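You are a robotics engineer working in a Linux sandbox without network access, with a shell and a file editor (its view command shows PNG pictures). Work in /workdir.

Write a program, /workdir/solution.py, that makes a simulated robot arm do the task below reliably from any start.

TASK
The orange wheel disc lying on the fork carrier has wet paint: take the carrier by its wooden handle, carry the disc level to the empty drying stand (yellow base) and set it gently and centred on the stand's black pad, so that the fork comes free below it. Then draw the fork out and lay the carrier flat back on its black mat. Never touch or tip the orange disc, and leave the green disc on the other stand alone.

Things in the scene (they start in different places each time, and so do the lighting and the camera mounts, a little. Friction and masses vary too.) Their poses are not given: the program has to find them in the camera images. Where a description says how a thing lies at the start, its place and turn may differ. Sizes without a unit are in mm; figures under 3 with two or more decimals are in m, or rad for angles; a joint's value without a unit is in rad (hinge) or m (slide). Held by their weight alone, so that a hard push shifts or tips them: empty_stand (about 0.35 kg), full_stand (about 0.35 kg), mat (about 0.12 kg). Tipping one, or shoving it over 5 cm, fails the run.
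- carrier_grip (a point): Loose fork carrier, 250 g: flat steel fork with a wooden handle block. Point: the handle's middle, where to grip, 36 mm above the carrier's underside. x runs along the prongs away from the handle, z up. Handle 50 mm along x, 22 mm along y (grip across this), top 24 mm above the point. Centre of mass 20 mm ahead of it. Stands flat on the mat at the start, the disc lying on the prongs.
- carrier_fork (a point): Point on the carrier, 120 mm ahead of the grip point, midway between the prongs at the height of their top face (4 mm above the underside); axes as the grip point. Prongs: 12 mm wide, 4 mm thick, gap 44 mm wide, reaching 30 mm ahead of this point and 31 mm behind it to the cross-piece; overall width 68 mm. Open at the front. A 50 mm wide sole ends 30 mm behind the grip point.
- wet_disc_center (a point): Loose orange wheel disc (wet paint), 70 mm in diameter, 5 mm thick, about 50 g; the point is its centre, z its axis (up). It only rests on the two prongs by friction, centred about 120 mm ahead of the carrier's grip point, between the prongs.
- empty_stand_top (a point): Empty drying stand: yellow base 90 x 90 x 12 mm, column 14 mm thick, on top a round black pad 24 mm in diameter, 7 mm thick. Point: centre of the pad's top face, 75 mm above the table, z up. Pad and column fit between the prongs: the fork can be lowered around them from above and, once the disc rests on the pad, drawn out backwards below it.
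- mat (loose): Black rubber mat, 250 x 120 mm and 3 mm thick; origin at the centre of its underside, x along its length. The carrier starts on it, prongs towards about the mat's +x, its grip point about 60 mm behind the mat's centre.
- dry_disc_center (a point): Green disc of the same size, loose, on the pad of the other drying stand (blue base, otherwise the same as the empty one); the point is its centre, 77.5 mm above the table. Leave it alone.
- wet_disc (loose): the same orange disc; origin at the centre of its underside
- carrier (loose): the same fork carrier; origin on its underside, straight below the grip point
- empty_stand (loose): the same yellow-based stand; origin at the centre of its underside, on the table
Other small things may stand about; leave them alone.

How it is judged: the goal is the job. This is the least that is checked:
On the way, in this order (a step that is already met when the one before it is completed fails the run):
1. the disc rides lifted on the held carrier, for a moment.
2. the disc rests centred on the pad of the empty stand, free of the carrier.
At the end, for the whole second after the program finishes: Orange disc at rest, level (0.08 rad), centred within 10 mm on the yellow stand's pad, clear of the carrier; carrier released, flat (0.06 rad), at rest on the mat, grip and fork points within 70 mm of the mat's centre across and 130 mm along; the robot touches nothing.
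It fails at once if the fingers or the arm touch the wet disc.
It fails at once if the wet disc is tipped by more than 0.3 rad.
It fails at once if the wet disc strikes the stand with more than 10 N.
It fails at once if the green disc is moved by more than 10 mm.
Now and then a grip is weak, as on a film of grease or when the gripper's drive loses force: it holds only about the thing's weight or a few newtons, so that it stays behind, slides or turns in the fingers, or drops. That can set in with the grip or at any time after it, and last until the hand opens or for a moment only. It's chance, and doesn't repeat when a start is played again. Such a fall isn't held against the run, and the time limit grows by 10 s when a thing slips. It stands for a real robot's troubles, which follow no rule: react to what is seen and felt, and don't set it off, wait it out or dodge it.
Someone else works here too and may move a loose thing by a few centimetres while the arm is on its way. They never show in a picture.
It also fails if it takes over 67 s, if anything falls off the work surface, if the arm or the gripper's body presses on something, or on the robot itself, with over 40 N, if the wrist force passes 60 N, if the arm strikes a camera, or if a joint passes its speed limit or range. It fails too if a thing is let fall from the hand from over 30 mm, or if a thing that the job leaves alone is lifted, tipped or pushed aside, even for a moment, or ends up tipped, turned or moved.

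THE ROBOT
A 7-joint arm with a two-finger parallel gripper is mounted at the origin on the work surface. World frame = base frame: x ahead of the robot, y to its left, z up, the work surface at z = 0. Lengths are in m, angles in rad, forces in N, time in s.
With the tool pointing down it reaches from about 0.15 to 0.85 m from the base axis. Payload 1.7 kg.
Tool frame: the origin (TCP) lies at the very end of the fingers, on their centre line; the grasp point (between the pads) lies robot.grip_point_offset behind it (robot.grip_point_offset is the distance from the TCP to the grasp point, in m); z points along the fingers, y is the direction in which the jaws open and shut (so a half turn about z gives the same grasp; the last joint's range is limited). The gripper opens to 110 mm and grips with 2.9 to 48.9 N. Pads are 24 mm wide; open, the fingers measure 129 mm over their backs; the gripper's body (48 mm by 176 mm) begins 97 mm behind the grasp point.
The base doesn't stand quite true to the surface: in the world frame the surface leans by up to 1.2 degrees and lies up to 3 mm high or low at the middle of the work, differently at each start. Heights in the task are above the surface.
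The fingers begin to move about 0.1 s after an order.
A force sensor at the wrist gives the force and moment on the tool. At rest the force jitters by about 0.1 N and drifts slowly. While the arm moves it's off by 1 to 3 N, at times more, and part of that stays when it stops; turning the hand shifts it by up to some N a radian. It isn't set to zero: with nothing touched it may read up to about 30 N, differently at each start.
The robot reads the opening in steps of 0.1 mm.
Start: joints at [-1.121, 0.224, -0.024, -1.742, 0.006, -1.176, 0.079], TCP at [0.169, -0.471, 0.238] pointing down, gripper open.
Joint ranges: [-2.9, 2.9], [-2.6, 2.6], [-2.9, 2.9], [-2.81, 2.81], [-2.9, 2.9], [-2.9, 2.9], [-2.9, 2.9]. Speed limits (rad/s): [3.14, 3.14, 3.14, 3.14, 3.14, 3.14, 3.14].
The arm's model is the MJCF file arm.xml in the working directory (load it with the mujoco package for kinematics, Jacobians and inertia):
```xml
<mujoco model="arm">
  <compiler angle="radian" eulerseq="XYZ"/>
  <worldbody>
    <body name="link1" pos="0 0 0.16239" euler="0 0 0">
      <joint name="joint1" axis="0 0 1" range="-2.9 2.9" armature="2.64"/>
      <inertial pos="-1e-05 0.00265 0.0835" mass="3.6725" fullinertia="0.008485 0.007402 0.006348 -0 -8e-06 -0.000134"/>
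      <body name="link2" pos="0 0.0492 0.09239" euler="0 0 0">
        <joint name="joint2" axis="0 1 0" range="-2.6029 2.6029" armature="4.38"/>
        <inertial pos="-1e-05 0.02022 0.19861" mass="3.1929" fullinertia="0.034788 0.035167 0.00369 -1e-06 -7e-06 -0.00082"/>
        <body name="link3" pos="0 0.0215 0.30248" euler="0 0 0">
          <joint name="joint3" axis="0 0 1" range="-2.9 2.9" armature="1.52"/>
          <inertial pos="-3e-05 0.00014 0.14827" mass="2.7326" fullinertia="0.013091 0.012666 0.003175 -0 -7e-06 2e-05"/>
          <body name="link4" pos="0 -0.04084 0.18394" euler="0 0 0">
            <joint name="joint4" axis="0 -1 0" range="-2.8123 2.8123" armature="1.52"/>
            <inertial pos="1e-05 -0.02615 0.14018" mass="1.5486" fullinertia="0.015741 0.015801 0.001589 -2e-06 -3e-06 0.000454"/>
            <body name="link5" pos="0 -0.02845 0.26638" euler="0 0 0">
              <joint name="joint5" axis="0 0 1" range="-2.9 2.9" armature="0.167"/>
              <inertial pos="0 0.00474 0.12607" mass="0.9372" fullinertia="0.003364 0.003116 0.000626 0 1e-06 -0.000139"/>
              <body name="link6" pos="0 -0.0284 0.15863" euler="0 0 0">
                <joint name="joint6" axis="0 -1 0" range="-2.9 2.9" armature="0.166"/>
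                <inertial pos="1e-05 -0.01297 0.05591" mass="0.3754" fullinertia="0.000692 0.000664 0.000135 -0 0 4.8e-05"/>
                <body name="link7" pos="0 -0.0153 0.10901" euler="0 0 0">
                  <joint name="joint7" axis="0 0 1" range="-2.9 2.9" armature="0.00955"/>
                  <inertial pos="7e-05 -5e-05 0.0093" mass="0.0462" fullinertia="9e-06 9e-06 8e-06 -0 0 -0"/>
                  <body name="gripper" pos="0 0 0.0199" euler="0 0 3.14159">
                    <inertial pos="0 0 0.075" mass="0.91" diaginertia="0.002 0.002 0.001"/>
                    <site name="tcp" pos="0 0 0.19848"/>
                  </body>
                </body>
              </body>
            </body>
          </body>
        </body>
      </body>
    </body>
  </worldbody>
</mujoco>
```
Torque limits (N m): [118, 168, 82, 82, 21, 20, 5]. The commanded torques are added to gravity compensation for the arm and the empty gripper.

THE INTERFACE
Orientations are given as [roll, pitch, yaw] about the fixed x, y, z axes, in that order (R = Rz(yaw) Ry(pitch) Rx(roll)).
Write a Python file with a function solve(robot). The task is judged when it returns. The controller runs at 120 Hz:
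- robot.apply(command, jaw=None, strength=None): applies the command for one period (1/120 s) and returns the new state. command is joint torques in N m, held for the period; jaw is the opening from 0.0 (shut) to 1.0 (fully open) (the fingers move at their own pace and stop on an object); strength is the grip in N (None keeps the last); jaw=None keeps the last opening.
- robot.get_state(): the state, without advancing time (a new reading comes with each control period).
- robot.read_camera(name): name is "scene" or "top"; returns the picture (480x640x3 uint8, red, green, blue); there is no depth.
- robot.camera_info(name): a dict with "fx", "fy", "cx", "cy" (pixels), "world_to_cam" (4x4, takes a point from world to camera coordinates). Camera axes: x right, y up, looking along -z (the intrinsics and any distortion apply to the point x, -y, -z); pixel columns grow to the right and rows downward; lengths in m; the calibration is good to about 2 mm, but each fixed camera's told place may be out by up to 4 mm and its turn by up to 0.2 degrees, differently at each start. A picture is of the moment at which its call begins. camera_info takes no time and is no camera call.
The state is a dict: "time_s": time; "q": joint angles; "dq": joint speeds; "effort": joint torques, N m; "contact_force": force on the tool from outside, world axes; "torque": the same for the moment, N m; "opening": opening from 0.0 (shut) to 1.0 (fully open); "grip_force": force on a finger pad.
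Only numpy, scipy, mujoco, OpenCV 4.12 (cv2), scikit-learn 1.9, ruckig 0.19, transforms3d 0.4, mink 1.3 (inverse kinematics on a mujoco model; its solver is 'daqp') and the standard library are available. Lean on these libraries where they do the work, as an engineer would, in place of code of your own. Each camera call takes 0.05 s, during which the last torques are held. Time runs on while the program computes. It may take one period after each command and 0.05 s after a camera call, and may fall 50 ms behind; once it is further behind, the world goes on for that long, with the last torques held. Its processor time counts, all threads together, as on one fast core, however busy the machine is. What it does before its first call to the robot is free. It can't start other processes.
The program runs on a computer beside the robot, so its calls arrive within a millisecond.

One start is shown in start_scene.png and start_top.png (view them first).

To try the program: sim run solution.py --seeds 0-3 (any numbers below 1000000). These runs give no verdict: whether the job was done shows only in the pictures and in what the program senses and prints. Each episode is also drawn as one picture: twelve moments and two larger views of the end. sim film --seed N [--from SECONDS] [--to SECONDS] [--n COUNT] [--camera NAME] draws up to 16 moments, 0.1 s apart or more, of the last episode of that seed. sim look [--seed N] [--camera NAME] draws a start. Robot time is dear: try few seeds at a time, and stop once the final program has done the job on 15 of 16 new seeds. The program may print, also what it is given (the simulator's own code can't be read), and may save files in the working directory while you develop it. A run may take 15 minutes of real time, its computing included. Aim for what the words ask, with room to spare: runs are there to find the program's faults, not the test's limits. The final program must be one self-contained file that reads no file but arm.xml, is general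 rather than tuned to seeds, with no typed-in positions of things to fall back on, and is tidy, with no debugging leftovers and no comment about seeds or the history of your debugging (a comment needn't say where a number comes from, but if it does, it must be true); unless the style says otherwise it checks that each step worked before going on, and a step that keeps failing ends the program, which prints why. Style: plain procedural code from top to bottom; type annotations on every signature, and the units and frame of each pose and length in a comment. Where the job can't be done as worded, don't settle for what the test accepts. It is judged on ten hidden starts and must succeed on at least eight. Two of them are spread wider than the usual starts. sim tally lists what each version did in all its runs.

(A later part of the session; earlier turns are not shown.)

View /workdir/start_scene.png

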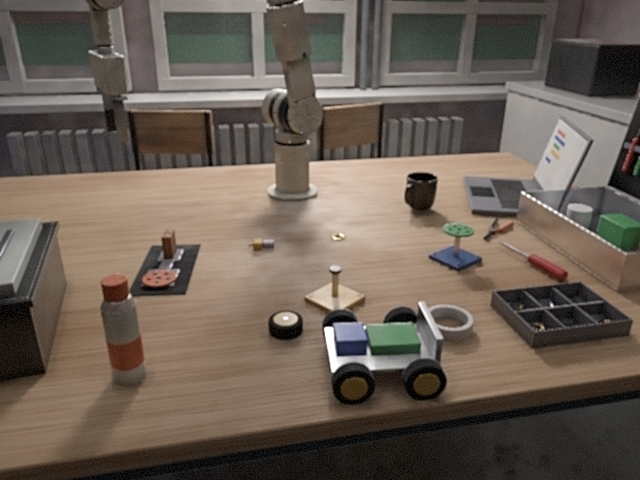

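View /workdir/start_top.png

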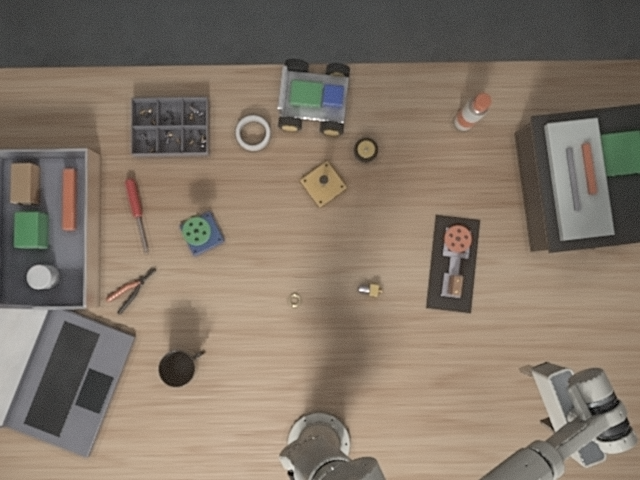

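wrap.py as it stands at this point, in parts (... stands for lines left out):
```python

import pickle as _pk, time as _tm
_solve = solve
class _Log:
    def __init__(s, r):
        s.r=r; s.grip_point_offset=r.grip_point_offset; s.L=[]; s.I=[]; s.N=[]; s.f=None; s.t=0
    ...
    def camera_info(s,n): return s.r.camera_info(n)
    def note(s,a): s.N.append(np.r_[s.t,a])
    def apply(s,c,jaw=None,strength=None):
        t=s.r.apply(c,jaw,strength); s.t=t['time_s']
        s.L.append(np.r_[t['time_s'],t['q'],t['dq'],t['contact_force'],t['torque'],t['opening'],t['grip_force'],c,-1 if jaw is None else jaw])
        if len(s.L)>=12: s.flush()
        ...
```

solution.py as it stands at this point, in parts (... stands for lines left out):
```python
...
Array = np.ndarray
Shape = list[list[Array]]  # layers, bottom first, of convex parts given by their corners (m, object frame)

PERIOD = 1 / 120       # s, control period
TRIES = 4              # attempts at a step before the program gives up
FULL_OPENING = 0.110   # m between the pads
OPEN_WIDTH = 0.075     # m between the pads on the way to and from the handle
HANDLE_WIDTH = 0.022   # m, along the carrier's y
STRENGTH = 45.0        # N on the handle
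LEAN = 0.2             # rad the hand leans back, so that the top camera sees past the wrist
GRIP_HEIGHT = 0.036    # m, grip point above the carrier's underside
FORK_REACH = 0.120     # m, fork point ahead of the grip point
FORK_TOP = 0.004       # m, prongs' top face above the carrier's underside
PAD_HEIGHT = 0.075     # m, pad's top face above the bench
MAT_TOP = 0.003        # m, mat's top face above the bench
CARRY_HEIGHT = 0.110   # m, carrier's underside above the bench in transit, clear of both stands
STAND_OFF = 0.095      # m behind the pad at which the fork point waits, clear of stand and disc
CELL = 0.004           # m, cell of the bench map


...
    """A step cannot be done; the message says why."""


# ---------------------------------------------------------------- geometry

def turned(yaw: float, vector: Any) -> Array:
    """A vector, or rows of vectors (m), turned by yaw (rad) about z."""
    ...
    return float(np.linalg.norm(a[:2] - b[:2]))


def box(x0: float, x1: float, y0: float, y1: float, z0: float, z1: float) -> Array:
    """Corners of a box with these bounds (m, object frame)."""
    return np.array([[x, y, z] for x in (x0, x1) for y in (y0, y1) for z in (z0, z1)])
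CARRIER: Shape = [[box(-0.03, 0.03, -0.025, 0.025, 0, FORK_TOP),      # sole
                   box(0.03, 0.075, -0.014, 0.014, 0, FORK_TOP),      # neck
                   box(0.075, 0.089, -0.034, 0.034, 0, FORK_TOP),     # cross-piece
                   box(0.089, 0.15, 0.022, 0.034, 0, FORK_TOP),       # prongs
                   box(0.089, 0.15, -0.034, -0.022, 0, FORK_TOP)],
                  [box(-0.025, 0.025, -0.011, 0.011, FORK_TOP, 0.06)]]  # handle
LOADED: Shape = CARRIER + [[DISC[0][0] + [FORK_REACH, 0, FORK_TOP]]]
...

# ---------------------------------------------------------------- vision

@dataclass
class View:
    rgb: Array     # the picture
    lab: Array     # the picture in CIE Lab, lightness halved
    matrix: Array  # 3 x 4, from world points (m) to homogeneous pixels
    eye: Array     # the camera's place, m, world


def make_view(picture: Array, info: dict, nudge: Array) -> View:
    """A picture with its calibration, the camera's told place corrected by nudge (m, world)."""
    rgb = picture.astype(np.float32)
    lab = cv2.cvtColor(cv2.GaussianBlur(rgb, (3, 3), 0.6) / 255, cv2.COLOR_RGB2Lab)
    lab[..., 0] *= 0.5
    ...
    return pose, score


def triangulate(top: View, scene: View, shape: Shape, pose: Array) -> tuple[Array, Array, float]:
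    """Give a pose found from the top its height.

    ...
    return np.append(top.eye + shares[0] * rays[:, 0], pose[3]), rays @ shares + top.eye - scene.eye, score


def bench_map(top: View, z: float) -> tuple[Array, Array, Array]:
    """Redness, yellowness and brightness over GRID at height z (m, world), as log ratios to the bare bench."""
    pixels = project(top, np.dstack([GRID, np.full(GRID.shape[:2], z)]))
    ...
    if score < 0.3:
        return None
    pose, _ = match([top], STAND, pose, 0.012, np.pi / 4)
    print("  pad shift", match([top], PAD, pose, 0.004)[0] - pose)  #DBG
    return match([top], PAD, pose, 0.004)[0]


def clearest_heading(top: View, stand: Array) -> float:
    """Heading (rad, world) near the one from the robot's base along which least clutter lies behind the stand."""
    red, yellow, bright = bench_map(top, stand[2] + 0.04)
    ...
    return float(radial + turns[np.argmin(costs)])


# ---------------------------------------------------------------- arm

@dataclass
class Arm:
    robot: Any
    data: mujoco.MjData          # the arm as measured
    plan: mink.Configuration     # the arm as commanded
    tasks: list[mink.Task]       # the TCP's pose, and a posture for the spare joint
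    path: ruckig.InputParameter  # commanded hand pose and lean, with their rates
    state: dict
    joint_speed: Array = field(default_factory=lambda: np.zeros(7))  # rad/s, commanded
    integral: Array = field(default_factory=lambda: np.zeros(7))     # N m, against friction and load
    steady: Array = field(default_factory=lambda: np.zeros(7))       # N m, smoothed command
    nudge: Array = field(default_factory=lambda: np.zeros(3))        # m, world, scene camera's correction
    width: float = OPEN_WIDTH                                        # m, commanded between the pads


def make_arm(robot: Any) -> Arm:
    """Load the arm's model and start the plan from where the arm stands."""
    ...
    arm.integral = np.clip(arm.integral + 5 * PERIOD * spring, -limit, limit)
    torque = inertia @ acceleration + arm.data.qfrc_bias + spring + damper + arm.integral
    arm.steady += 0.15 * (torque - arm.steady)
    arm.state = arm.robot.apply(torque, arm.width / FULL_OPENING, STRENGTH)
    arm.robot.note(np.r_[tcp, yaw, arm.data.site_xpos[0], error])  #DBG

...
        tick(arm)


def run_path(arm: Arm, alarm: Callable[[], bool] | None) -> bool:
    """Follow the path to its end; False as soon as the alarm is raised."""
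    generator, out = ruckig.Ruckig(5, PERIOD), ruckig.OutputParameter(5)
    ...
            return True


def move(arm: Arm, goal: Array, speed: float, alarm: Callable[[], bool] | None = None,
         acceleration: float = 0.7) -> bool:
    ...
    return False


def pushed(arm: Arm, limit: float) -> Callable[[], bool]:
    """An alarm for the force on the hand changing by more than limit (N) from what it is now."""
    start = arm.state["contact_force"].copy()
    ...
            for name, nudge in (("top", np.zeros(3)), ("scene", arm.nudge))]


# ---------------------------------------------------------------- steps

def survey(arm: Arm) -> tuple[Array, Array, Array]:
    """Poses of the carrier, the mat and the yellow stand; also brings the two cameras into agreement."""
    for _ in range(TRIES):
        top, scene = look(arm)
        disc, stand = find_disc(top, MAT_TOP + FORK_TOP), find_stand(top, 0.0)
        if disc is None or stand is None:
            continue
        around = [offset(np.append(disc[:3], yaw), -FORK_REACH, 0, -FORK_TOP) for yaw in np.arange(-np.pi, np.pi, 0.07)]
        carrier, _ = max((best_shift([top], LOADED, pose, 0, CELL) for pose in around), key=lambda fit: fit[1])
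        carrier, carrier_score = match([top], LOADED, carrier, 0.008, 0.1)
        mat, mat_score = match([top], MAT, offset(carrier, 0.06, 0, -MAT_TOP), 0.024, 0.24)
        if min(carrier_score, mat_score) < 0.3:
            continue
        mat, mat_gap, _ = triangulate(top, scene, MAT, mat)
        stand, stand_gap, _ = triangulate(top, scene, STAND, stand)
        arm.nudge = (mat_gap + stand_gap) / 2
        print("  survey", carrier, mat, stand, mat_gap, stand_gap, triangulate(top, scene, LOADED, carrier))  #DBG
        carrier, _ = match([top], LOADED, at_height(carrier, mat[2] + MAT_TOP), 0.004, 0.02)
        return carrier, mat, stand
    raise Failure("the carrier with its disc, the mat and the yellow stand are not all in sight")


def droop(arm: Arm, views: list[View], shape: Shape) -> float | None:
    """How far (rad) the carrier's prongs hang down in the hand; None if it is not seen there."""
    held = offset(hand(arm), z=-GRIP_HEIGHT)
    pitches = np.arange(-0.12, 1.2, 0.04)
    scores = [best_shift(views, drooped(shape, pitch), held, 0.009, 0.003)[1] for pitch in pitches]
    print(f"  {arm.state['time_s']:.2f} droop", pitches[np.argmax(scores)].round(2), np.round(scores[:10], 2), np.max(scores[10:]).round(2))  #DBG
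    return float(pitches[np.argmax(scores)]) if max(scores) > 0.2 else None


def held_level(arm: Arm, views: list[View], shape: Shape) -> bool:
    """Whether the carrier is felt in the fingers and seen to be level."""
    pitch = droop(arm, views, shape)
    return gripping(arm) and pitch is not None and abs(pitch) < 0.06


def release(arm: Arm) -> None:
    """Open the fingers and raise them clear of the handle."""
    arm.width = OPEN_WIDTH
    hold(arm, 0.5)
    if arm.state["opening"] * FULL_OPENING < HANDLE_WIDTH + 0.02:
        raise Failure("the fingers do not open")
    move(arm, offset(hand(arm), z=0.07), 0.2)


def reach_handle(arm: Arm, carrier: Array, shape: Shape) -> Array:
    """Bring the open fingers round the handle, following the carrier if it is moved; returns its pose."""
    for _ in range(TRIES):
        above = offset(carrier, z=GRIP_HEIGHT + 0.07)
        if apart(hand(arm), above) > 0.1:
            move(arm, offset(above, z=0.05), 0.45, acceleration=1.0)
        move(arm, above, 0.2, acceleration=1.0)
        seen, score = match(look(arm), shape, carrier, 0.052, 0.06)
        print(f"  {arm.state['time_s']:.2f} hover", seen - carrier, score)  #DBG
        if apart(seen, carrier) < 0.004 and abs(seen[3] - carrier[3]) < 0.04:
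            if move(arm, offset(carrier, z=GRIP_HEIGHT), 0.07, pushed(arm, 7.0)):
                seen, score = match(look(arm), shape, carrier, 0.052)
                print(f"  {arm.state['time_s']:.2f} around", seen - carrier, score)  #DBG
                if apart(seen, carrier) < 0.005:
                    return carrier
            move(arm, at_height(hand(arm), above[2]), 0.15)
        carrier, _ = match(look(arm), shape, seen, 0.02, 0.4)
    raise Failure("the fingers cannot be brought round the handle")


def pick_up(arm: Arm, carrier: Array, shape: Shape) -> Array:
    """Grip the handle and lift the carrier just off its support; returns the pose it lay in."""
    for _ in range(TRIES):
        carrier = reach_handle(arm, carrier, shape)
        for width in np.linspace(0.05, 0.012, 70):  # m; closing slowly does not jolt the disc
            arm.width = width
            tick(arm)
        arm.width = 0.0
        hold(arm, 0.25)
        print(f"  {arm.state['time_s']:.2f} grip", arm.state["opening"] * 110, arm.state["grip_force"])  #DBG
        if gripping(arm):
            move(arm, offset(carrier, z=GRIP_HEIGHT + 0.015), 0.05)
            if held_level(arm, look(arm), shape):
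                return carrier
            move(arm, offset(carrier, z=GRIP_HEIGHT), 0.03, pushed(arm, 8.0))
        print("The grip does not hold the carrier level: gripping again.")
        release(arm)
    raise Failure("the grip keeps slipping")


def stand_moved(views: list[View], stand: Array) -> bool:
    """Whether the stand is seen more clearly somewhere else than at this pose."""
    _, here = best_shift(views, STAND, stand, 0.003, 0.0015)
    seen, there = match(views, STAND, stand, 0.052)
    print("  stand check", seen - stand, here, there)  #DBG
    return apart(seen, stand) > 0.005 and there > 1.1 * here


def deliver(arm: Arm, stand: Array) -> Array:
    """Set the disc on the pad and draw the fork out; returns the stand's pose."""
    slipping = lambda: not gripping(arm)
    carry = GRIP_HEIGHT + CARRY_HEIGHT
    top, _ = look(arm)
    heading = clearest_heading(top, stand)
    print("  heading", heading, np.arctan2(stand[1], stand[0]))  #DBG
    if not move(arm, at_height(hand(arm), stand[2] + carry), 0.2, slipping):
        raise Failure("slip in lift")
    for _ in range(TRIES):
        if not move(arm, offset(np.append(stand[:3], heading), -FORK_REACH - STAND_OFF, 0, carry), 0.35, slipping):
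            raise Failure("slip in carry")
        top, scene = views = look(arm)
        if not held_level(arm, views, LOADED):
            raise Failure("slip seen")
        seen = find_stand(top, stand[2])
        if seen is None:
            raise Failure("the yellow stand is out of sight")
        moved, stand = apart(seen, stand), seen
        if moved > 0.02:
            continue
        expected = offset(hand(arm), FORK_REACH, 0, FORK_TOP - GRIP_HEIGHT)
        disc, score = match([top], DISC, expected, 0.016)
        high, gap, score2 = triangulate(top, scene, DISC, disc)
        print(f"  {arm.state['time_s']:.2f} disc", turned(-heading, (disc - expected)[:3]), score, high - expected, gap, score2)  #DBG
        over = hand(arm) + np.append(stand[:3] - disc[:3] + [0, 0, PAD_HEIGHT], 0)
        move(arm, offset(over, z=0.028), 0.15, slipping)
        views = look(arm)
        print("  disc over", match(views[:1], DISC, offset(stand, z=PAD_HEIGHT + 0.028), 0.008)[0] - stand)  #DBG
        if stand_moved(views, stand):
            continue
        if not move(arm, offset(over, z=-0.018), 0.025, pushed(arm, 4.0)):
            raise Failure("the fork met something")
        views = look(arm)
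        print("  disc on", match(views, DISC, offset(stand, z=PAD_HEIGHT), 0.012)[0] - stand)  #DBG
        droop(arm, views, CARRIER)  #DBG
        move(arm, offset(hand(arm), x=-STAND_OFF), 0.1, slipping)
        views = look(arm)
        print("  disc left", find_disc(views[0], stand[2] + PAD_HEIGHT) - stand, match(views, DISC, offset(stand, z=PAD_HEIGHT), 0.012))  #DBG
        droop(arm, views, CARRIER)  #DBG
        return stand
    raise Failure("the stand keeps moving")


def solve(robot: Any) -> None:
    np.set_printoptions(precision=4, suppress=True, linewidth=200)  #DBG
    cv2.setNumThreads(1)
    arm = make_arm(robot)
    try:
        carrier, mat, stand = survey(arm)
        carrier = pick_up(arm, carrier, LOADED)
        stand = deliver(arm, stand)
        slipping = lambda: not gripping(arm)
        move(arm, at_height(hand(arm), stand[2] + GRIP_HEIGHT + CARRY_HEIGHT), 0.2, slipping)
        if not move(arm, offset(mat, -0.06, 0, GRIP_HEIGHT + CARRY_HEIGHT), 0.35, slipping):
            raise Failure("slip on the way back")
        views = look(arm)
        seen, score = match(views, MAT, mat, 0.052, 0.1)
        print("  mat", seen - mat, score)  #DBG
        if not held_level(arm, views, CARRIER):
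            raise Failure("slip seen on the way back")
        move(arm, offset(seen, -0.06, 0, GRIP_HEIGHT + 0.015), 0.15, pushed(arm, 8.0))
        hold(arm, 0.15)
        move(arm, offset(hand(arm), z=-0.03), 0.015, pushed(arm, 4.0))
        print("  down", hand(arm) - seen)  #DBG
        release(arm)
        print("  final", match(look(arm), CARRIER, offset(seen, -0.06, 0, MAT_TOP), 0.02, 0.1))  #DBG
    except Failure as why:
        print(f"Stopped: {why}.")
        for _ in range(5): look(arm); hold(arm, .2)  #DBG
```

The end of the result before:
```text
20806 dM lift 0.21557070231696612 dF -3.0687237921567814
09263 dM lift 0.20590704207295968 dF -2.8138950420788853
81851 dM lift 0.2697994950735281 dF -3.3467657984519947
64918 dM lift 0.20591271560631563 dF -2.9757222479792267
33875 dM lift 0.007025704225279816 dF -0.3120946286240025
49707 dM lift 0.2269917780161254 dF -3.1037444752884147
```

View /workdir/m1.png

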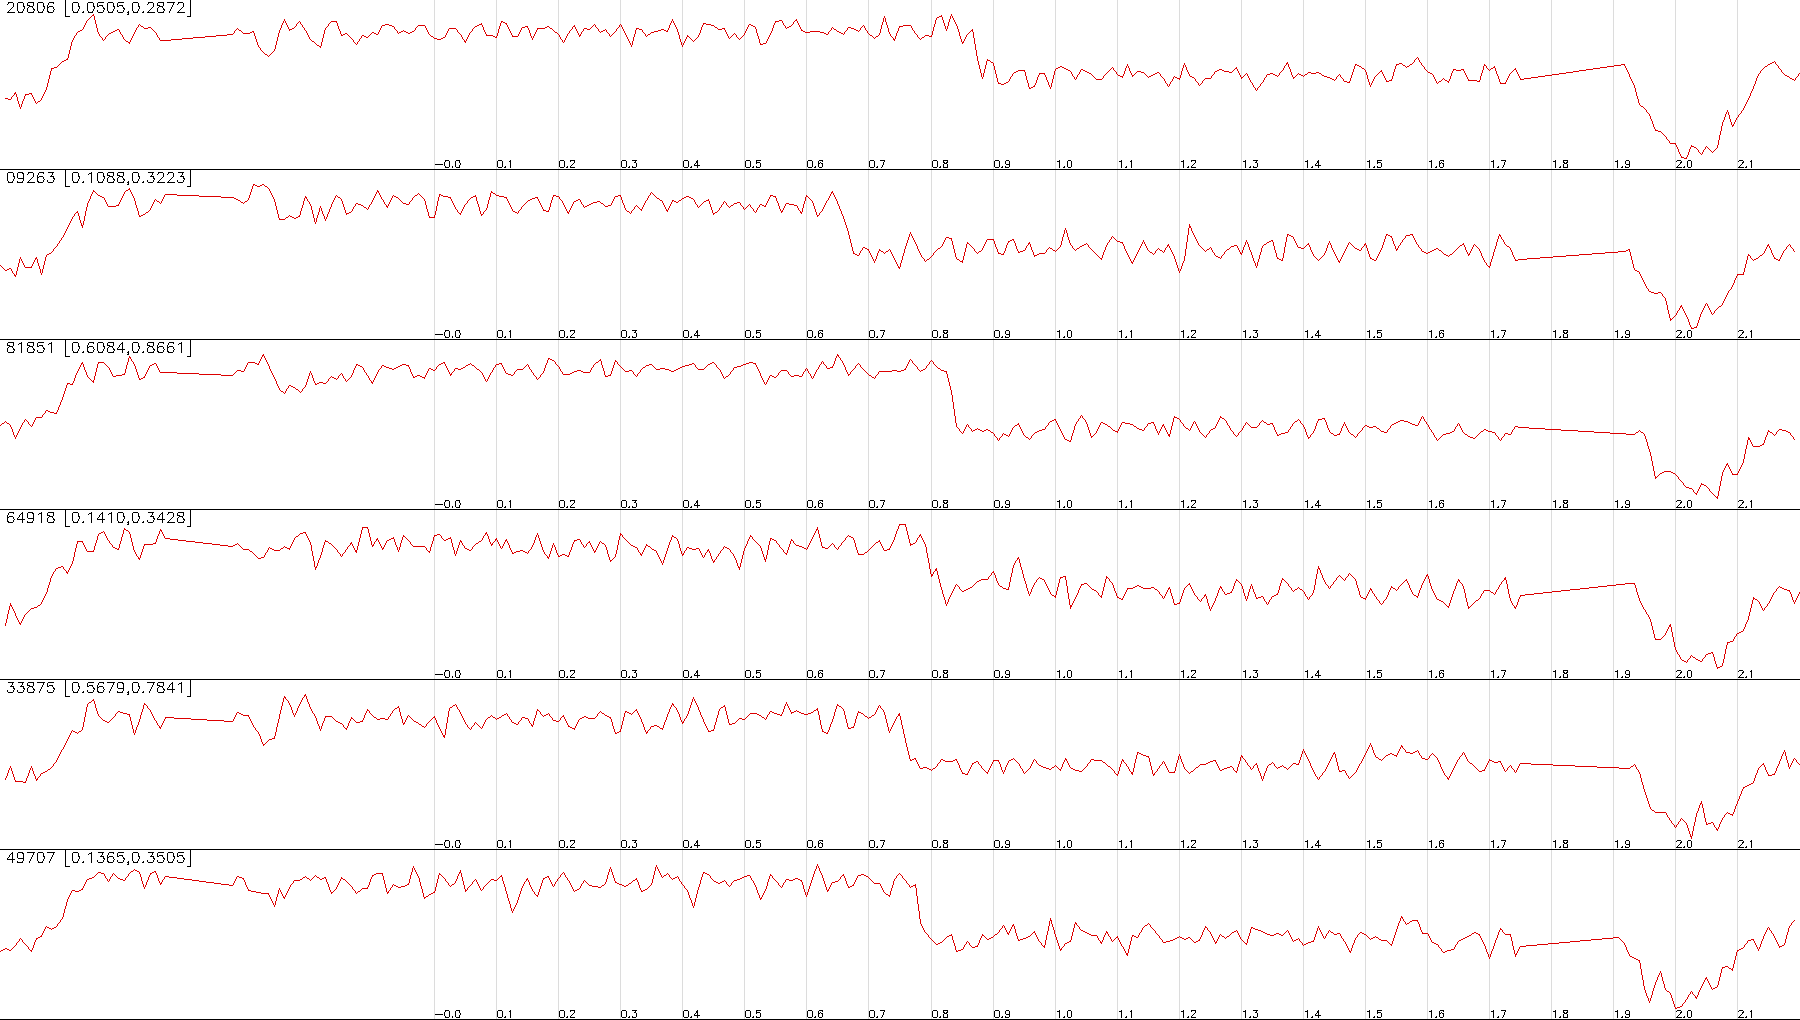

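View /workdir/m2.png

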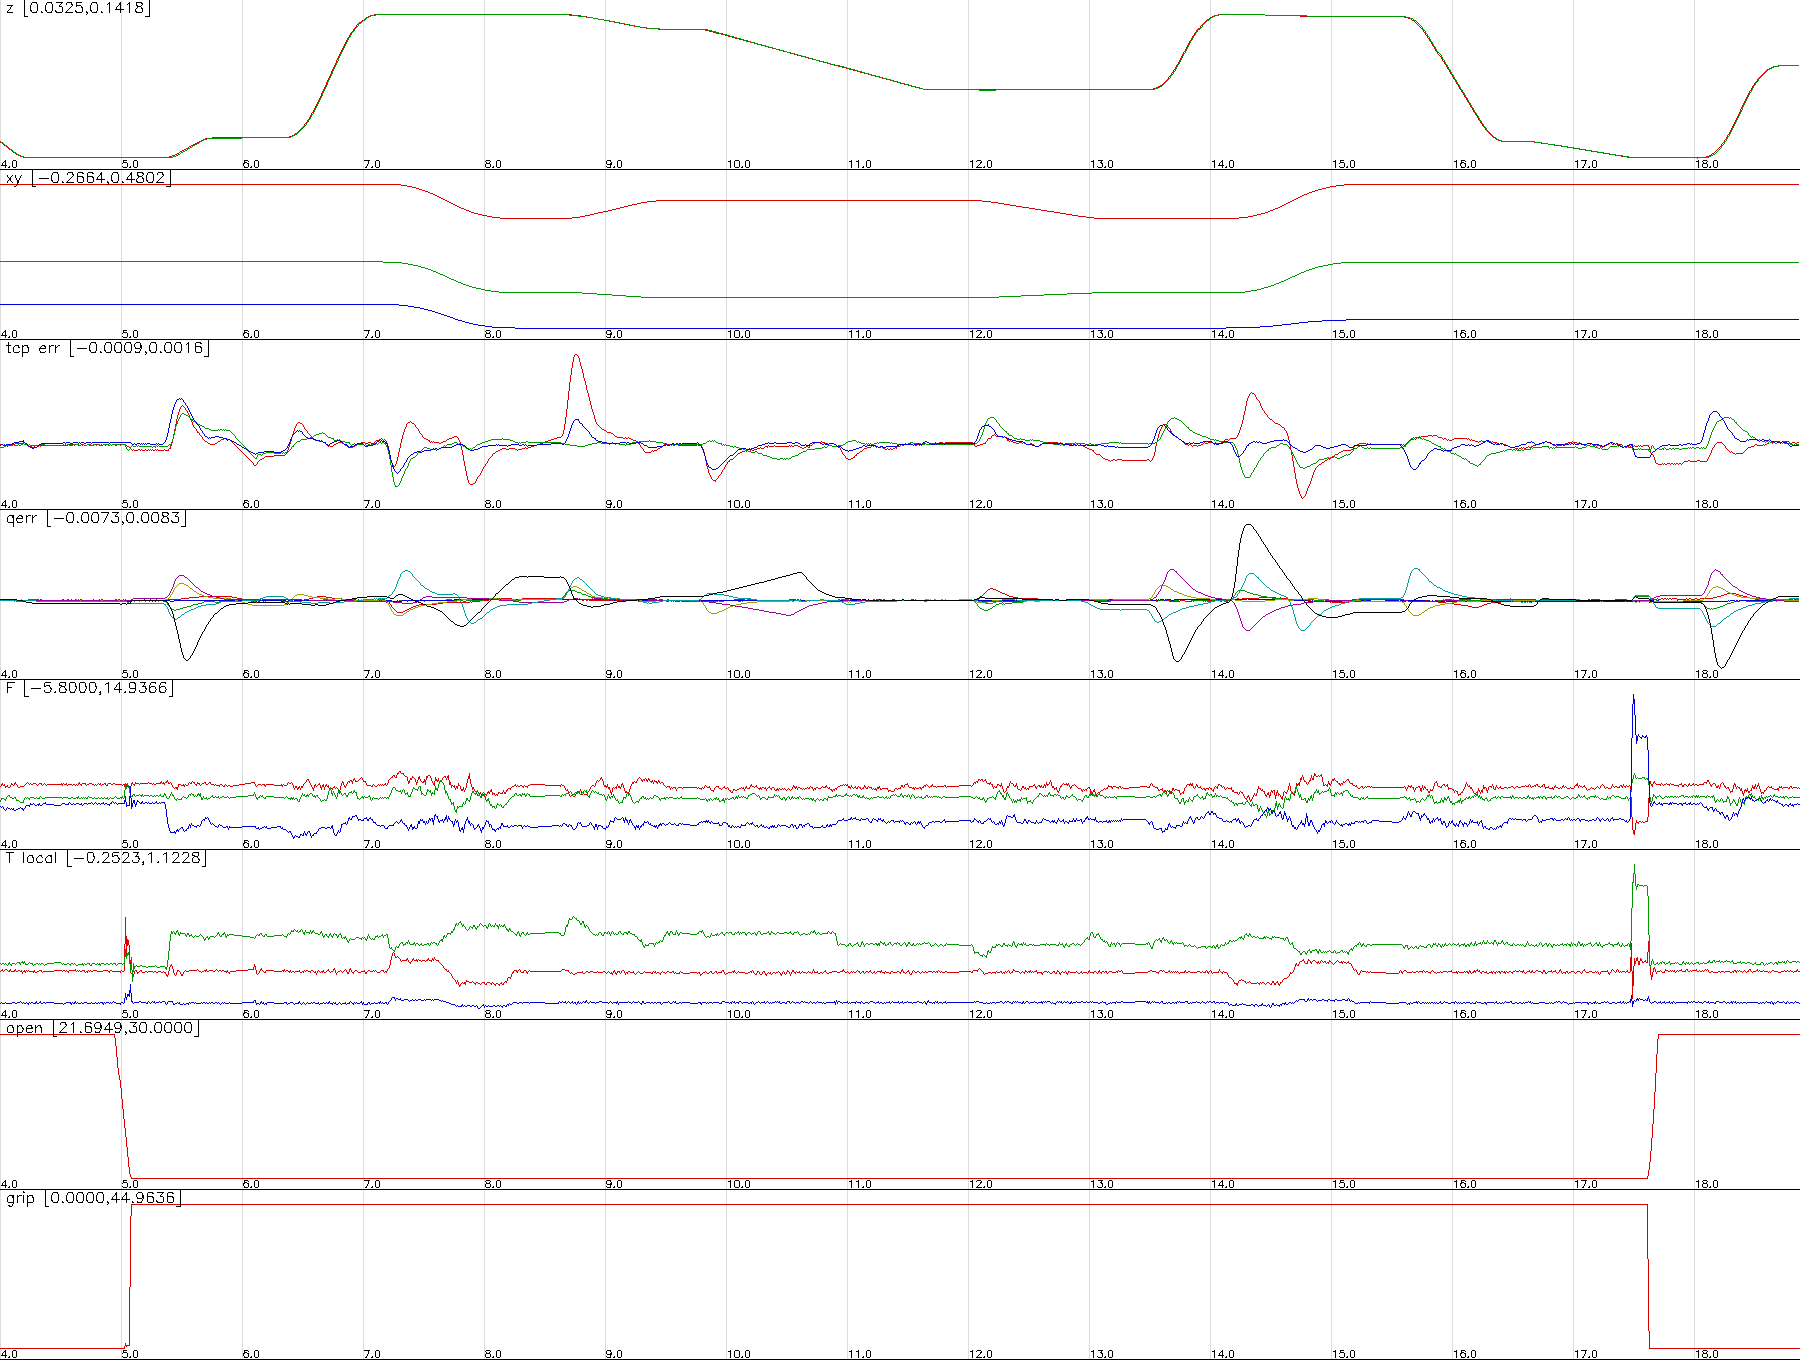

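```bash
cd /workdir; python - <<'E'
s=open('solution.py').read()
def rep(a,b):
    global s
    assert s.count(a)==1,a
    s=s.replace(a,b)
def between(a,b,new):
    global s
    i=s.index(a);j=s.index(b,i) if b else len(s)
    s=s[:i]+new+s[j:]
rep('''STRENGTH = 45.0        # N on the handle
''','''FIRM = 45.0            # N, grip for carrying
SOFT = 8.0             # N, grip in which the handle can swivel
''')
rep('''FORK_TOP = 0.004 ''','''TIP_REACH = 0.150      # m, prongs' tips ahead of the grip point
FORK_TOP = 0.004 ''')
rep('''CELL = 0.004 ''','''LEVEL = 0.1            # rad, most droop in the fingers that counts as level
CENTRED = 0.008        # m, most distance between the disc's and the pad's centres
CELL = 0.004 ''')
rep('''# ---------------------------------------------------------------- geometry
''','''@dataclass
class Bench:
    """What was last seen of the bench."""
    carrier: Array  # pose in which the carrier lay
    mat: Array      # pose
    stand: Array    # pose of the yellow stand
    heading: float  # rad, world, along which the fork goes to the stand


# ---------------------------------------------------------------- geometry
''')
rep('''def box(x0''','''def relative(pose: Array, other: Array) -> Array:
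    """The other pose's place (m) in the frame of the first."""
    return turned(-pose[3], other[:3] - pose[:3])


def box(x0''')
rep("box(0.089, 0.15, 0.022, 0.034, 0, FORK_TOP),       # prongs","box(0.089, TIP_REACH, 0.022, 0.034, 0, FORK_TOP),  # prongs")
rep("box(0.089, 0.15, -0.034","box(0.089, TIP_REACH, -0.034")
between('def triangulate','def bench_map','''def has_moved(views: list[View], shape: Shape, pose: Array) -> bool:
    """Whether a thing is seen more clearly a few centimetres away than at this pose."""
    _, here = best_shift(views, shape, pose, 0.003, 0.0015)
    seen, there = match(views, shape, pose, 0.052)
    print("  moved?", seen - pose, round(here, 3), round(there / here, 3))  #DBG
    return apart(seen, pose) > 0.007 and there > 1.06 * here


def triangulate(top: View, scene: View, shape: Shape, pose: Array, slack: float) -> tuple[Array, Array]:
    """Slide a pose along the top camera's ray to the height at which the scene camera sees it.

    The two rays may miss each other by about slack (m). Returns the pose and that gap (m, world).
    """
    ray = pose[:3] - top.eye
    along = [pose + np.append(ray * rise / ray[2], 0) for rise in np.arange(-0.021, 0.022, 0.003)]
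    aside, _ = max((best_shift([scene], shape, guess, slack, 0.003) for guess in along), key=lambda fit: fit[1])
    aside, score = match([scene], shape, aside, 0.004)
    print("  scene score", round(score, 2))  #DBG
    if score < 0.2:
        return pose, np.zeros(3)
    rays = np.column_stack([ray, scene.eye - aside[:3]])
    shares = np.linalg.lstsq(rays, scene.eye - top.eye, rcond=None)[0]
    return np.append(top.eye + shares[0] * ray, pose[3]), rays @ shares + top.eye - scene.eye


''')
rep('''    print("  pad shift", match([top], PAD, pose, 0.004)[0] - pose)  #DBG
''','')
between('def clearest_heading','# ---------------------------------------------------------------- arm','''def clearest_heading(top: View, stand: Array, mat: Array) -> float:
    """Heading (rad, world), near the one from the robot's base, with the least clutter behind the stand."""
    red, yellow, bright = bench_map(top, stand[2] + 0.02)
    cells = np.dstack([GRID, np.zeros(GRID.shape[:2])])  # m, world
    on_mat = np.all(np.abs(turned(-mat[3], cells - mat[:3]))[..., :2] < [0.135, 0.07], axis=-1)
    clutter = ((np.hypot(red, yellow) > 0.15) | (bright < -0.6)) & ~on_mat
    bulky = cv2.morphologyEx(clutter.astype(np.uint8), cv2.MORPH_OPEN, np.ones((9, 9)))  # likely to be tall
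    weights = 1 + 20.0 * bulky[clutter]
    radial, turns = np.arctan2(stand[1], stand[0]), np.linspace(-0.8, 0.8, 17)
    costs = []
    for turn in turns:
        x, y, _ = turned(-radial - turn, cells[clutter] - stand[:3]).T  # m, from the stand along the heading
        lane = (x < -0.075) & (x > -FORK_REACH - STAND_OFF - 0.06) & (np.abs(y) < 0.065)
        costs.append(weights[lane].sum() + 150 * turn ** 2)
    return float(radial + turns[np.argmin(costs)])


''')
rep('''    state: dict
''','''    state: dict                  # the latest reading
''')
rep('''commanded between the pads
''','''commanded between the pads
    strength: float = FIRM                                           # N, commanded grip
''')
rep("arm.width / FULL_OPENING, STRENGTH)","arm.width / FULL_OPENING, arm.strength)")
between('def pushed','def look','''def feel(arm: Arm) -> tuple[float, float]:
    """Mean upward force (N) and prongs-down moment (N m) on the resting hand, with the sensor's offset."""
    readings = []
    for _ in range(15):
        tick(arm)
        readings.append([arm.state["contact_force"][2], turned(-hand(arm)[3], arm.state["torque"])[1]])
    force, moment = np.mean(readings, axis=0)
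    return float(force), float(moment)


def pushed(arm: Arm, limit: float) -> Alarm:
    """An alarm for the force on the hand changing by more than limit (N) from what it is now."""
    start = arm.state["contact_force"].copy()
    return lambda: bool(np.linalg.norm(arm.state["contact_force"] - start) > limit)


def holding(arm: Arm) -> bool:
    """Whether the pads are a handle's width apart."""
    return abs(arm.state["opening"] * FULL_OPENING - HANDLE_WIDTH) < 0.004


def gripping(arm: Arm) -> bool:
    """Whether the pads press on the handle with most of the force asked for."""
    return holding(arm) and arm.state["grip_force"] > 0.6 * FIRM


def upset(arm: Arm, limit: float = 15.0) -> Alarm:
    """An alarm for the grip changing from what it is now, or for a push of more than limit (N)."""
    grip, push = (holding(arm), gripping(arm)), pushed(arm, limit)
    return lambda: (holding(arm), gripping(arm)) != grip or push()


''')
s=s.replace("Callable[[], bool] | None","Alarm | None")
rep('''
PERIOD = 1''','''Alarm = Callable[[], bool]  # asked each period of a move; True stops it

PERIOD = 1''')
between('# ---------------------------------------------------------------- steps',None,'''# ---------------------------------------------------------------- steps

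def survey(arm: Arm) -> Bench:
    """Find the carrier, the mat and the yellow stand, and bring the two cameras into agreement."""
    for _ in range(TRIES):
        top, scene = look(arm)
        disc, stand = find_disc(top, MAT_TOP + FORK_TOP), find_stand(top, 0.0)
        if disc is None or stand is None:
            continue
        around = [offset(np.append(disc[:3], yaw), -FORK_REACH, 0, -FORK_TOP) for yaw in np.arange(-np.pi, np.pi, 0.07)]
        carrier, _ = max((best_shift([top], LOADED, pose, 0, CELL) for pose in around), key=lambda fit: fit[1])
        carrier, carrier_score = match([top], LOADED, carrier, 0.008, 0.1)
        mat, mat_score = match([top], MAT, offset(carrier, 0.06, 0, -MAT_TOP), 0.032, 0.24)
        if min(carrier_score, mat_score) < 0.3:
            continue
        mat, arm.nudge = triangulate(top, scene, MAT, mat, 0.015)
        top, scene = look(arm)
        stand, gap = triangulate(top, scene, STAND, stand, 0.003)
        arm.nudge = arm.nudge + gap / 2
        carrier, _ = match([top], LOADED, at_height(carrier, mat[2] + MAT_TOP), 0.004, 0.02)
        print("  survey", carrier, mat, stand, arm.nudge, gap, "turn", round(clearest_heading(top, stand, mat) - np.arctan2(stand[1], stand[0]), 2))  #DBG
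        return Bench(carrier, mat, stand, clearest_heading(top, stand, mat))
    raise Failure("the carrier with its disc, the mat and the yellow stand are not all in sight")


def droop(arm: Arm, views: list[View], shape: Shape) -> float:
    """How far (rad) the carrier is seen to hang prongs down in the hand."""
    held = offset(hand(arm), z=-GRIP_HEIGHT)
    pitches = np.arange(-0.12, 1.3, 0.03)
    scores = [best_shift(views, drooped(shape, pitch), held, 0.009, 0.003)[1] for pitch in pitches]
    print(f"  {arm.state['time_s']:.2f} droop", pitches[np.argmax(scores)].round(2), np.max(scores).round(2), np.max(scores[:8]).round(2), np.max(scores[10:]).round(2))  #DBG
    return float(pitches[np.argmax(scores)])


def hand_over_tips(carrier: Array, pitch: float) -> Array:
    """The hand's pose at which a carrier drooping by pitch (rad) has its tips where they are in this pose."""
    x, _, z = Rotation.from_euler("y", pitch).apply([TIP_REACH, 0, -GRIP_HEIGHT])  # m, tips from the grip point
    return offset(carrier, TIP_REACH - x, 0, -z)


def swivel_flat(arm: Arm, carrier: Array, pitch: float) -> None:
    """With the tips resting, ease the grip and bring the handle down about them from pitch (rad) to this pose."""
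    arm.strength = SOFT
    hold(arm, 0.2)
    push = pushed(arm, 12.0)
    for angle in np.append(np.arange(pitch - 0.12, 0.04, -0.12), 0):
        if not move(arm, hand_over_tips(carrier, angle), 0.03, push):
            return


def release(arm: Arm) -> None:
    """Open the fingers and raise them clear of the handle."""
    arm.width, arm.strength = OPEN_WIDTH, FIRM
    hold(arm, 0.5)
    if arm.state["opening"] * FULL_OPENING < HANDLE_WIDTH + 0.02:
        raise Failure("the fingers do not open")
    move(arm, offset(hand(arm), z=0.07), 0.2)


def reach_handle(arm: Arm, bench: Bench, shape: Shape) -> None:
    """Bring the open fingers round the handle, following the carrier if someone moves it."""
    for _ in range(TRIES):
        above = offset(bench.carrier, z=GRIP_HEIGHT + 0.07)
        if apart(hand(arm), above) > 0.1:
            move(arm, offset(above, z=0.05), 0.35, acceleration=1.0)
        move(arm, above, 0.2, acceleration=1.0)
        if not has_moved(look(arm), shape, bench.carrier):
            down = move(arm, offset(bench.carrier, z=GRIP_HEIGHT), 0.05, pushed(arm, 7.0))
            if down and not has_moved(look(arm), shape, bench.carrier):
                return
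            move(arm, above, 0.15)
        print("The handle is not where it was: finding it again.")
        views = look(arm)
        bench.carrier, _ = match(views, shape, match(views, shape, bench.carrier, 0.06, 0.06)[0], 0.024, 0.4)
    raise Failure("the fingers cannot be brought round the handle")


def pick_up(arm: Arm, bench: Bench, shape: Shape) -> None:
    """Grip the handle and lift the carrier until it is seen to hang free and level."""
    for _ in range(TRIES):
        reach_handle(arm, bench, shape)
        for width in np.linspace(0.05, 0.012, 70):  # m; closing slowly does not jolt the disc
            arm.width = width
            tick(arm)
        arm.width = 0.0
        hold(arm, 0.25)
        print(f"  {arm.state['time_s']:.2f} grip", round(arm.state["opening"] * 110, 1), round(arm.state["grip_force"], 1))  #DBG
        if gripping(arm):
            lifted = move(arm, offset(bench.carrier, z=GRIP_HEIGHT + 0.022), 0.06, upset(arm))
            if lifted and droop(arm, look(arm), shape) < LEVEL and gripping(arm):
                return
            swivel_flat(arm, bench.carrier, 0.0)
        print("The grip does not hold: gripping again.")
        release(arm)
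    raise Failure("the grip keeps slipping")


def lower_fork(arm: Arm, touch: Array) -> bool:
    """Lower the fork past the hand pose at which the disc should meet the pad, until it is felt to be free."""
    _, laden = feel(arm)
    for depth in (0.007, 0.015, 0.023):  # m below that pose
        if not move(arm, offset(touch, z=-depth), 0.025, upset(arm, 4.0)):
            return False
        relief = laden - feel(arm)[1]  # N m; the disc's weight makes 0.06 to 0.09
        print("  relief", depth, round(relief, 3))  #DBG
        if relief > 0.03:
            return relief < 0.25 and move(arm, offset(hand(arm), z=-0.011), 0.025, upset(arm, 4.0))
    return False


def draw_out(arm: Arm, stand: Array) -> None:
    """If the fork is at the stand, draw it straight back until it is clear of the pad and the disc."""
    ahead, aside, _ = relative(hand(arm), stand)  # m
    clear = FORK_REACH + STAND_OFF
    if abs(aside) < 0.08 and 0 < ahead < clear:
        for _ in range(TRIES):
            if move(arm, offset(hand(arm), x=relative(hand(arm), stand)[0] - clear), 0.1, pushed(arm, 8.0)):
                return
        raise Failure("the fork is caught on the stand")


def disc_on_pad(top: View, stand: Array) -> bool:
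    """Whether the disc is seen centred on the pad."""
    disc = find_disc(top, stand[2] + PAD_HEIGHT)
    print("  disc off pad", None if disc is None else (disc - stand)[:2])  #DBG
    return disc is not None and apart(disc, stand) < CENTRED


def deliver(arm: Arm, bench: Bench) -> bool:
    """Carry the disc to the stand, set it on the pad and draw the fork out; False if the carrier slips first."""
    carry = GRIP_HEIGHT + CARRY_HEIGHT  # m, hand above the bench
    suspect = None                      # the stand's pose when it last seemed to have been moved
    for _ in range(2 * TRIES):
        waiting = offset(np.append(bench.stand[:3], bench.heading), -FORK_REACH - STAND_OFF, 0, carry)
        alarm = upset(arm)
        arrived = move(arm, at_height(hand(arm), waiting[2]), 0.25, alarm) and move(arm, waiting, 0.35, alarm)
        top, scene = views = look(arm)
        if not gripping(arm) or droop(arm, views, LOADED) > LEVEL:
            return False
        stand = find_stand(top, bench.stand[2]) if arrived else None
        if stand is None:
            continue
        shift, bench.stand = apart(stand, bench.stand), stand
        if shift > 0.015:
            continue

        # Disc and pad are measured in the same picture, so that the camera's error cancels.
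        disc, score = match([top], DISC, offset(hand(arm), FORK_REACH, 0, FORK_TOP - GRIP_HEIGHT), 0.02)
        print(f"  {arm.state['time_s']:.2f} disc", relative(hand(arm), disc), round(score, 2))  #DBG
        if score < 0.25:
            return False
        touch = hand(arm) + np.append(stand[:3] + [0, 0, PAD_HEIGHT] - disc[:3], 0)
        if not move(arm, offset(touch, z=0.025), 0.2, upset(arm)):
            continue
        if (suspect is None or apart(suspect, stand) > 0.003) and has_moved(look(arm), STAND, stand):
            print("The stand is not where it was: finding it again.")
            suspect = stand
            continue
        if lower_fork(arm, touch):
            draw_out(arm, stand)
            return disc_on_pad(look(arm)[0], stand)
        if not gripping(arm) or droop(arm, look(arm), CARRIER) > LEVEL:
            return False
        print("The fork did not come free below the disc: lifting it and aiming again.")
        move(arm, offset(touch, z=0.01), 0.025, upset(arm))
    raise Failure("the disc cannot be set on the pad")


def lay_down(arm: Arm, spot: Array, pitch: float) -> None:
    """Lower the carrier, drooping by pitch (rad), until it is felt to rest, and lay it flat in this pose."""
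    rest = hand_over_tips(spot, pitch)
    move(arm, offset(rest, z=0.025), 0.15, pushed(arm, 8.0))
    free, _ = feel(arm)
    for _ in range(TRIES):
        bottom = move(arm, offset(rest, z=-0.012), 0.01, lambda: arm.state["contact_force"][2] > free + 3.0)
        if bottom or feel(arm)[0] > free + 2.0:
            break
    print("  down", hand(arm) - rest)  #DBG
    if pitch > LEVEL:
        swivel_flat(arm, spot, pitch)


def put_back(arm: Arm, bench: Bench, shape: Shape) -> None:
    """Take the carrier to the mat and lay it there; if it drops on the way, note where."""
    draw_out(arm, bench.stand)
    spot = None  # the carrier's pose on the mat, once the hand is above it
    for _ in range(2 * TRIES):
        views = look(arm)
        if not holding(arm):
            print("The carrier has dropped.")
            break
        pitch = droop(arm, views, shape)
        pitch = pitch if pitch > LEVEL else 0.0
        if spot is not None:
            if not has_moved(views, MAT, bench.mat):
                lay_down(arm, spot, pitch)
                break
            bench.mat, _ = match(views, MAT, bench.mat, 0.06, 0.18)
        spot = offset(bench.mat, -FORK_REACH / 2, 0, MAT_TOP)
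        above = offset(hand_over_tips(spot, pitch), z=CARRY_HEIGHT + max(bench.stand[2] - spot[2], 0))
        alarm = upset(arm)
        if not (move(arm, at_height(hand(arm), above[2]), 0.25, alarm) and move(arm, above, 0.35, alarm)):
            spot = None
    else:
        raise Failure("the carrier cannot be brought to the mat")
    bench.carrier = at_height(hand(arm), bench.mat[2] + MAT_TOP)
    release(arm)


def review(arm: Arm, bench: Bench, shape: Shape) -> tuple[bool, bool]:
    """With the arm out of the way, find the carrier again; returns whether the disc is placed and it is on the mat."""
    top, scene = look(arm)
    bench.mat, _ = match([top], MAT, bench.mat, 0.052, 0.12)
    carrier, score = match([top], shape, bench.carrier, 0.08, 1.0)
    print(f"  {arm.state['time_s']:.2f} review", relative(bench.mat, carrier), round(carrier[3] - bench.mat[3], 2), round(score, 2))  #DBG
    if score < 0.28:
        raise Failure("the carrier is not seen standing where it was let go")
    bench.carrier, _ = triangulate(top, scene, shape, carrier, 0.003)
    ends = np.abs([relative(bench.mat, offset(bench.carrier, x))[:2] for x in (0, FORK_REACH)])  # m, mat's frame
    on_mat = bool(np.all(ends < [0.095, 0.028]))
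    if disc_on_pad(top, bench.stand):
        return True, on_mat
    disc = find_disc(top, bench.carrier[2] + FORK_TOP)
    if disc is None or apart(disc, offset(bench.carrier, FORK_REACH)) > 0.018:
        raise Failure("the disc is neither centred on the pad nor on the fork, and it must not be touched")
    return False, on_mat


def solve(robot: Any) -> None:
    """Do the job, going round again from wherever a slip has left things."""
    np.set_printoptions(precision=4, suppress=True, linewidth=200)  #DBG
    cv2.setNumThreads(1)
    arm = make_arm(robot)
    home = hand(arm)
    try:
        bench = survey(arm)
        placed = False
        for _ in range(TRIES):
            pick_up(arm, bench, CARRIER if placed else LOADED)
            placed = placed or deliver(arm, bench)
            shape = CARRIER if placed else LOADED
            put_back(arm, bench, shape)
            move(arm, at_height(hand(arm), home[2]), 0.35)
            move(arm, home, 0.35)
            placed, on_mat = review(arm, bench, shape)
            if placed and on_mat:
                print("Done: the disc is on the pad and the carrier is back on its mat.")
                return
            print("The job is not finished: taking the carrier again.")
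        raise Failure("the carrier keeps slipping")
    except Failure as why:
        print(f"Stopped: {why}.")
''')
open('solution.py','w').write(s)
w=open('wrap.py').read()
w=w.replace("        t=s.r.apply(c,jaw,strength)","        if INJECT: jaw,strength=INJECT(s,jaw,strength)\n        t=s.r.apply(c,jaw,strength)").replace("_solve = solve","_solve = solve\nINJECT=None")
open('wrap.py','w').write(w)
E
cat solution.py wrap.py > dev.py; sim run dev.py --seeds 8-11
```

```text
seed 8: ran (36.25 s, 1.4 s of it while the program computed)
  peaks (forces smoothed over 0.04 s; joint_speed as a share of its limit): {'wrist_N': 11.41, 'joint_speed': 0.25}; upsets: ['empty_stand was moved 16 mm at 16.2 s']
  printed:
    log data/r32885_24989.pkl
      disc patch 0.8895438313484192
      stand patch 0.789132297039032
      scene score 0.49
      scene score 0.33
      survey [ 0.5679 -0.0773 -0.003   0.1354] [ 0.6321 -0.0709 -0.006   0.1754] [ 0.517  -0.3615 -0.0035 -0.173 ] [-0.0005 -0.0029  0.0002] [-0.     -0.0004  0.0001] turn 0.0
      moved? [-0.0009  0.0004  0.      0.    ] 0.469 1.007
      moved? [-0.0005  0.0004  0.      0.    ] 0.464 1.005
      6.18 grip 21.7 45.0
      6.84 droop 0.15 0.44 0.41 0.41
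    The grip does not hold: gripping again.
      moved? [-0.0019 -0.0023  0.      0.    ] 0.461 1.008
      moved? [-0.0019 -0.0023  0.      0.    ] 0.461 1.007
      12.28 grip 21.7 45.0
      12.93 droop 0.0 0.44 0.44 0.33
      15.50 droop -0.03 0.38 0.38 0.26
      stand patch 0.7568097114562988
      15.50 disc [ 0.1204 -0.0013 -0.032 ] 0.44
      moved? [0.0076 0.0125 0.     0.    ] 0.22 1.495
    The stand is not where it was: finding it again.
      18.01 droop -0.03 0.38 0.38 0.26
      stand patch 0.7494813203811646
      18.78 droop -0.03 0.38 0.38 0.26
      stand patch 0.7560681700706482
      18.78 disc [ 0.121  -0.0014 -0.032 ] 0.44
      moved? [-0.0013  0.      0.      0.    ] 0.329 1.001
      relief 0.007 0.104
      disc patch 0.824078381061554
      disc off pad [0.0005 0.0006]
      23.56 droop -0.03 0.36 0.36 0.26
      26.03 droop -0.03 0.4 0.4 0.32
      moved? [-0.0004  0.      0.      0.    ] 0.449 1.001
      down [ 0.      0.     -0.0003 -0.    ]
      34.50 review [-0.0618 -0.0024  0.003 ] -0.0 0.55
      scene score 0.56
      disc patch 0.8364498615264893
      disc off pad [0.0005 0.0005]
    Done: the disc is on the pad and the carrier is back on its mat.
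seed 9: ran (32.04 s, 1.57 s of it while the program computed)
  peaks (forces smoothed over 0.04 s; joint_speed as a share of its limit): {'wrist_N': 4.2, 'joint_speed': 0.45}; upsets: ['empty_stand was moved 22 mm at 11.6 s']
  printed:
    log data/r59755_24989.pkl
      disc patch 0.9150197505950928
      stand patch 0.7739421725273132
      scene score 0.5
      scene score 0.34
      survey [0.3849 0.2533 0.0051 0.1154] [0.451  0.2615 0.0021 0.0954] [ 0.5135 -0.2005  0.0037 -0.293 ] [0.0007 0.0014 0.0004] [-0.0001 -0.0013  0.0002] turn 0.2
      moved? [0.0004 0.0008 0.     0.    ] 0.468 1.003
      moved? [0.0009 0.0004 0.     0.    ] 0.446 1.006
      6.73 grip 21.7 45.0
      7.39 droop 0.0 0.44 0.44 0.33
      7.99 droop 0.06 0.43 0.43 0.35
      10.87 droop 0.09 0.33 0.33 0.29
      stand patch 0.7459113597869873
      10.87 disc [ 0.121   0.0065 -0.032 ] 0.39
      moved? [-0.0191 -0.0111  0.      0.    ] 0.174 1.561
    The stand is not where it was: finding it again.
      13.48 droop 0.09 0.33 0.33 0.29
      stand patch 0.7554572224617004
      14.28 droop 0.09 0.33 0.33 0.29
      stand patch 0.7470510601997375
      14.28 disc [ 0.1206  0.0063 -0.032 ] 0.39
      moved? [-0.0004  0.0005  0.      0.    ] 0.295 1.008
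      relief 0.007 0.099
      disc patch 0.8368330597877502
      disc off pad [ 0.0005 -0.0027]
      19.32 droop 0.06 0.31 0.31 0.29
      22.14 droop 0.06 0.39 0.39 0.33
      moved? [-0.0013  0.      0.      0.    ] 0.482 1.0
      down [ 0.     -0.      0.0085  0.    ]
      30.19 review [-0.061   0.0035  0.003 ] -0.02 0.52
      scene score 0.58
      disc patch 0.8317515850067139
      disc off pad [-0.0003 -0.0018]
    Done: the disc is on the pad and the carrier is back on its mat.
seed 10: ran (28.22 s, 1.28 s of it while the program computed)
  peaks (forces smoothed over 0.04 s; joint_speed as a share of its limit): {'wrist_N': 5.92, 'joint_speed': 0.37}
  printed:
    log data/r02357_24990.pkl
      disc patch 0.9140798449516296
      stand patch 0.739300012588501
      scene score 0.49
      scene score 0.34
      survey [0.5109 0.1872 0.0032 0.2254] [0.567  0.2033 0.0002 0.1584] [ 0.5201 -0.2913 -0.0046  0.413 ] [-0.001  -0.0033 -0.0004] [-0.     -0.0006  0.0001] turn 0.0
      moved? [0.     0.0004 0.     0.    ] 0.373 1.002
      moved? [0.     0.0004 0.     0.    ] 0.359 1.004
      6.54 grip 21.7 44.9
      7.20 droop 0.0 0.37 0.37 0.25
      9.95 droop 0.0 0.37 0.37 0.27
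      stand patch 0.7287601828575134
      9.95 disc [ 0.1203  0.0012 -0.032 ] 0.42
      moved? [-0.0009  0.      0.      0.    ] 0.294 1.001
      relief 0.007 0.068
      disc patch 0.8554840087890625
      disc off pad [0.0004 0.0003]
      14.84 droop -0.03 0.35 0.35 0.29
      17.60 droop 0.0 0.35 0.35 0.26
      moved? [-0.0009  0.      0.      0.    ] 0.478 1.003
      down [ 0.  0. -0.  0.]
      26.34 review [-0.0599  0.0008  0.003 ] -0.01 0.45
      scene score 0.4
      disc patch 0.8667044043540955
      disc off pad [0.0004 0.0003]
    Done: the disc is on the pad and the carrier is back on its mat.
seed 11: ran (26.25 s, 1.12 s of it while the program computed)
  peaks (forces smoothed over 0.04 s; joint_speed as a share of its limit): {'wrist_N': 7.23, 'joint_speed': 0.29}
  printed:
    log data/r09595_24989.pkl
      disc patch 0.9061852693557739
      stand patch 0.6787302494049072
      scene score 0.52
      scene score 0.32
      survey [ 0.4982 -0.071  -0.0001  0.0084] [ 0.562  -0.0618 -0.0031  0.0754] [ 0.5608 -0.3507 -0.003   0.554 ] [ 0.0004  0.0021 -0.0001] [ 0. -0. -0.] turn 0.2
      moved? [0.0008 0.0004 0.     0.    ] 0.488 1.005
      moved? [0.     0.0004 0.     0.    ] 0.492 1.004
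      6.05 grip 21.7 44.9
      6.71 droop 0.0 0.48 0.48 0.36
      9.01 droop 0.0 0.4 0.4 0.28
      stand patch 0.6993461847305298
      9.01 disc [ 0.1248 -0.0025 -0.032 ] 0.45
      moved? [ 0.0004 -0.0004  0.      0.    ] 0.292 1.002
      relief 0.007 0.056
      disc patch 0.8171218037605286
      disc off pad [0.0005 0.    ]
      13.90 droop 0.0 0.37 0.37 0.28
      16.07 droop -0.03 0.49 0.49 0.36
      moved? [-0.0013 -0.0004  0.      0.    ] 0.493 1.005
      down [-0.     -0.     -0.0002  0.    ]
      24.46 review [-0.0601 -0.0008  0.003 ] 0.01 0.56
      scene score 0.62
      disc patch 0.8358216285705566
      disc off pad [0.0009 0.0001]
    Done: the disc is on the pad and the carrier is back on its mat.
seed 8 drawn, picture: /workdir/pics/film_15_8.png
seed 9 drawn, picture: /workdir/pics/film_15_9.png
seed 10 drawn, picture: /workdir/pics/film_15_10.png
seed 11 drawn, picture: /workdir/pics/film_15_11.png
4 run
```

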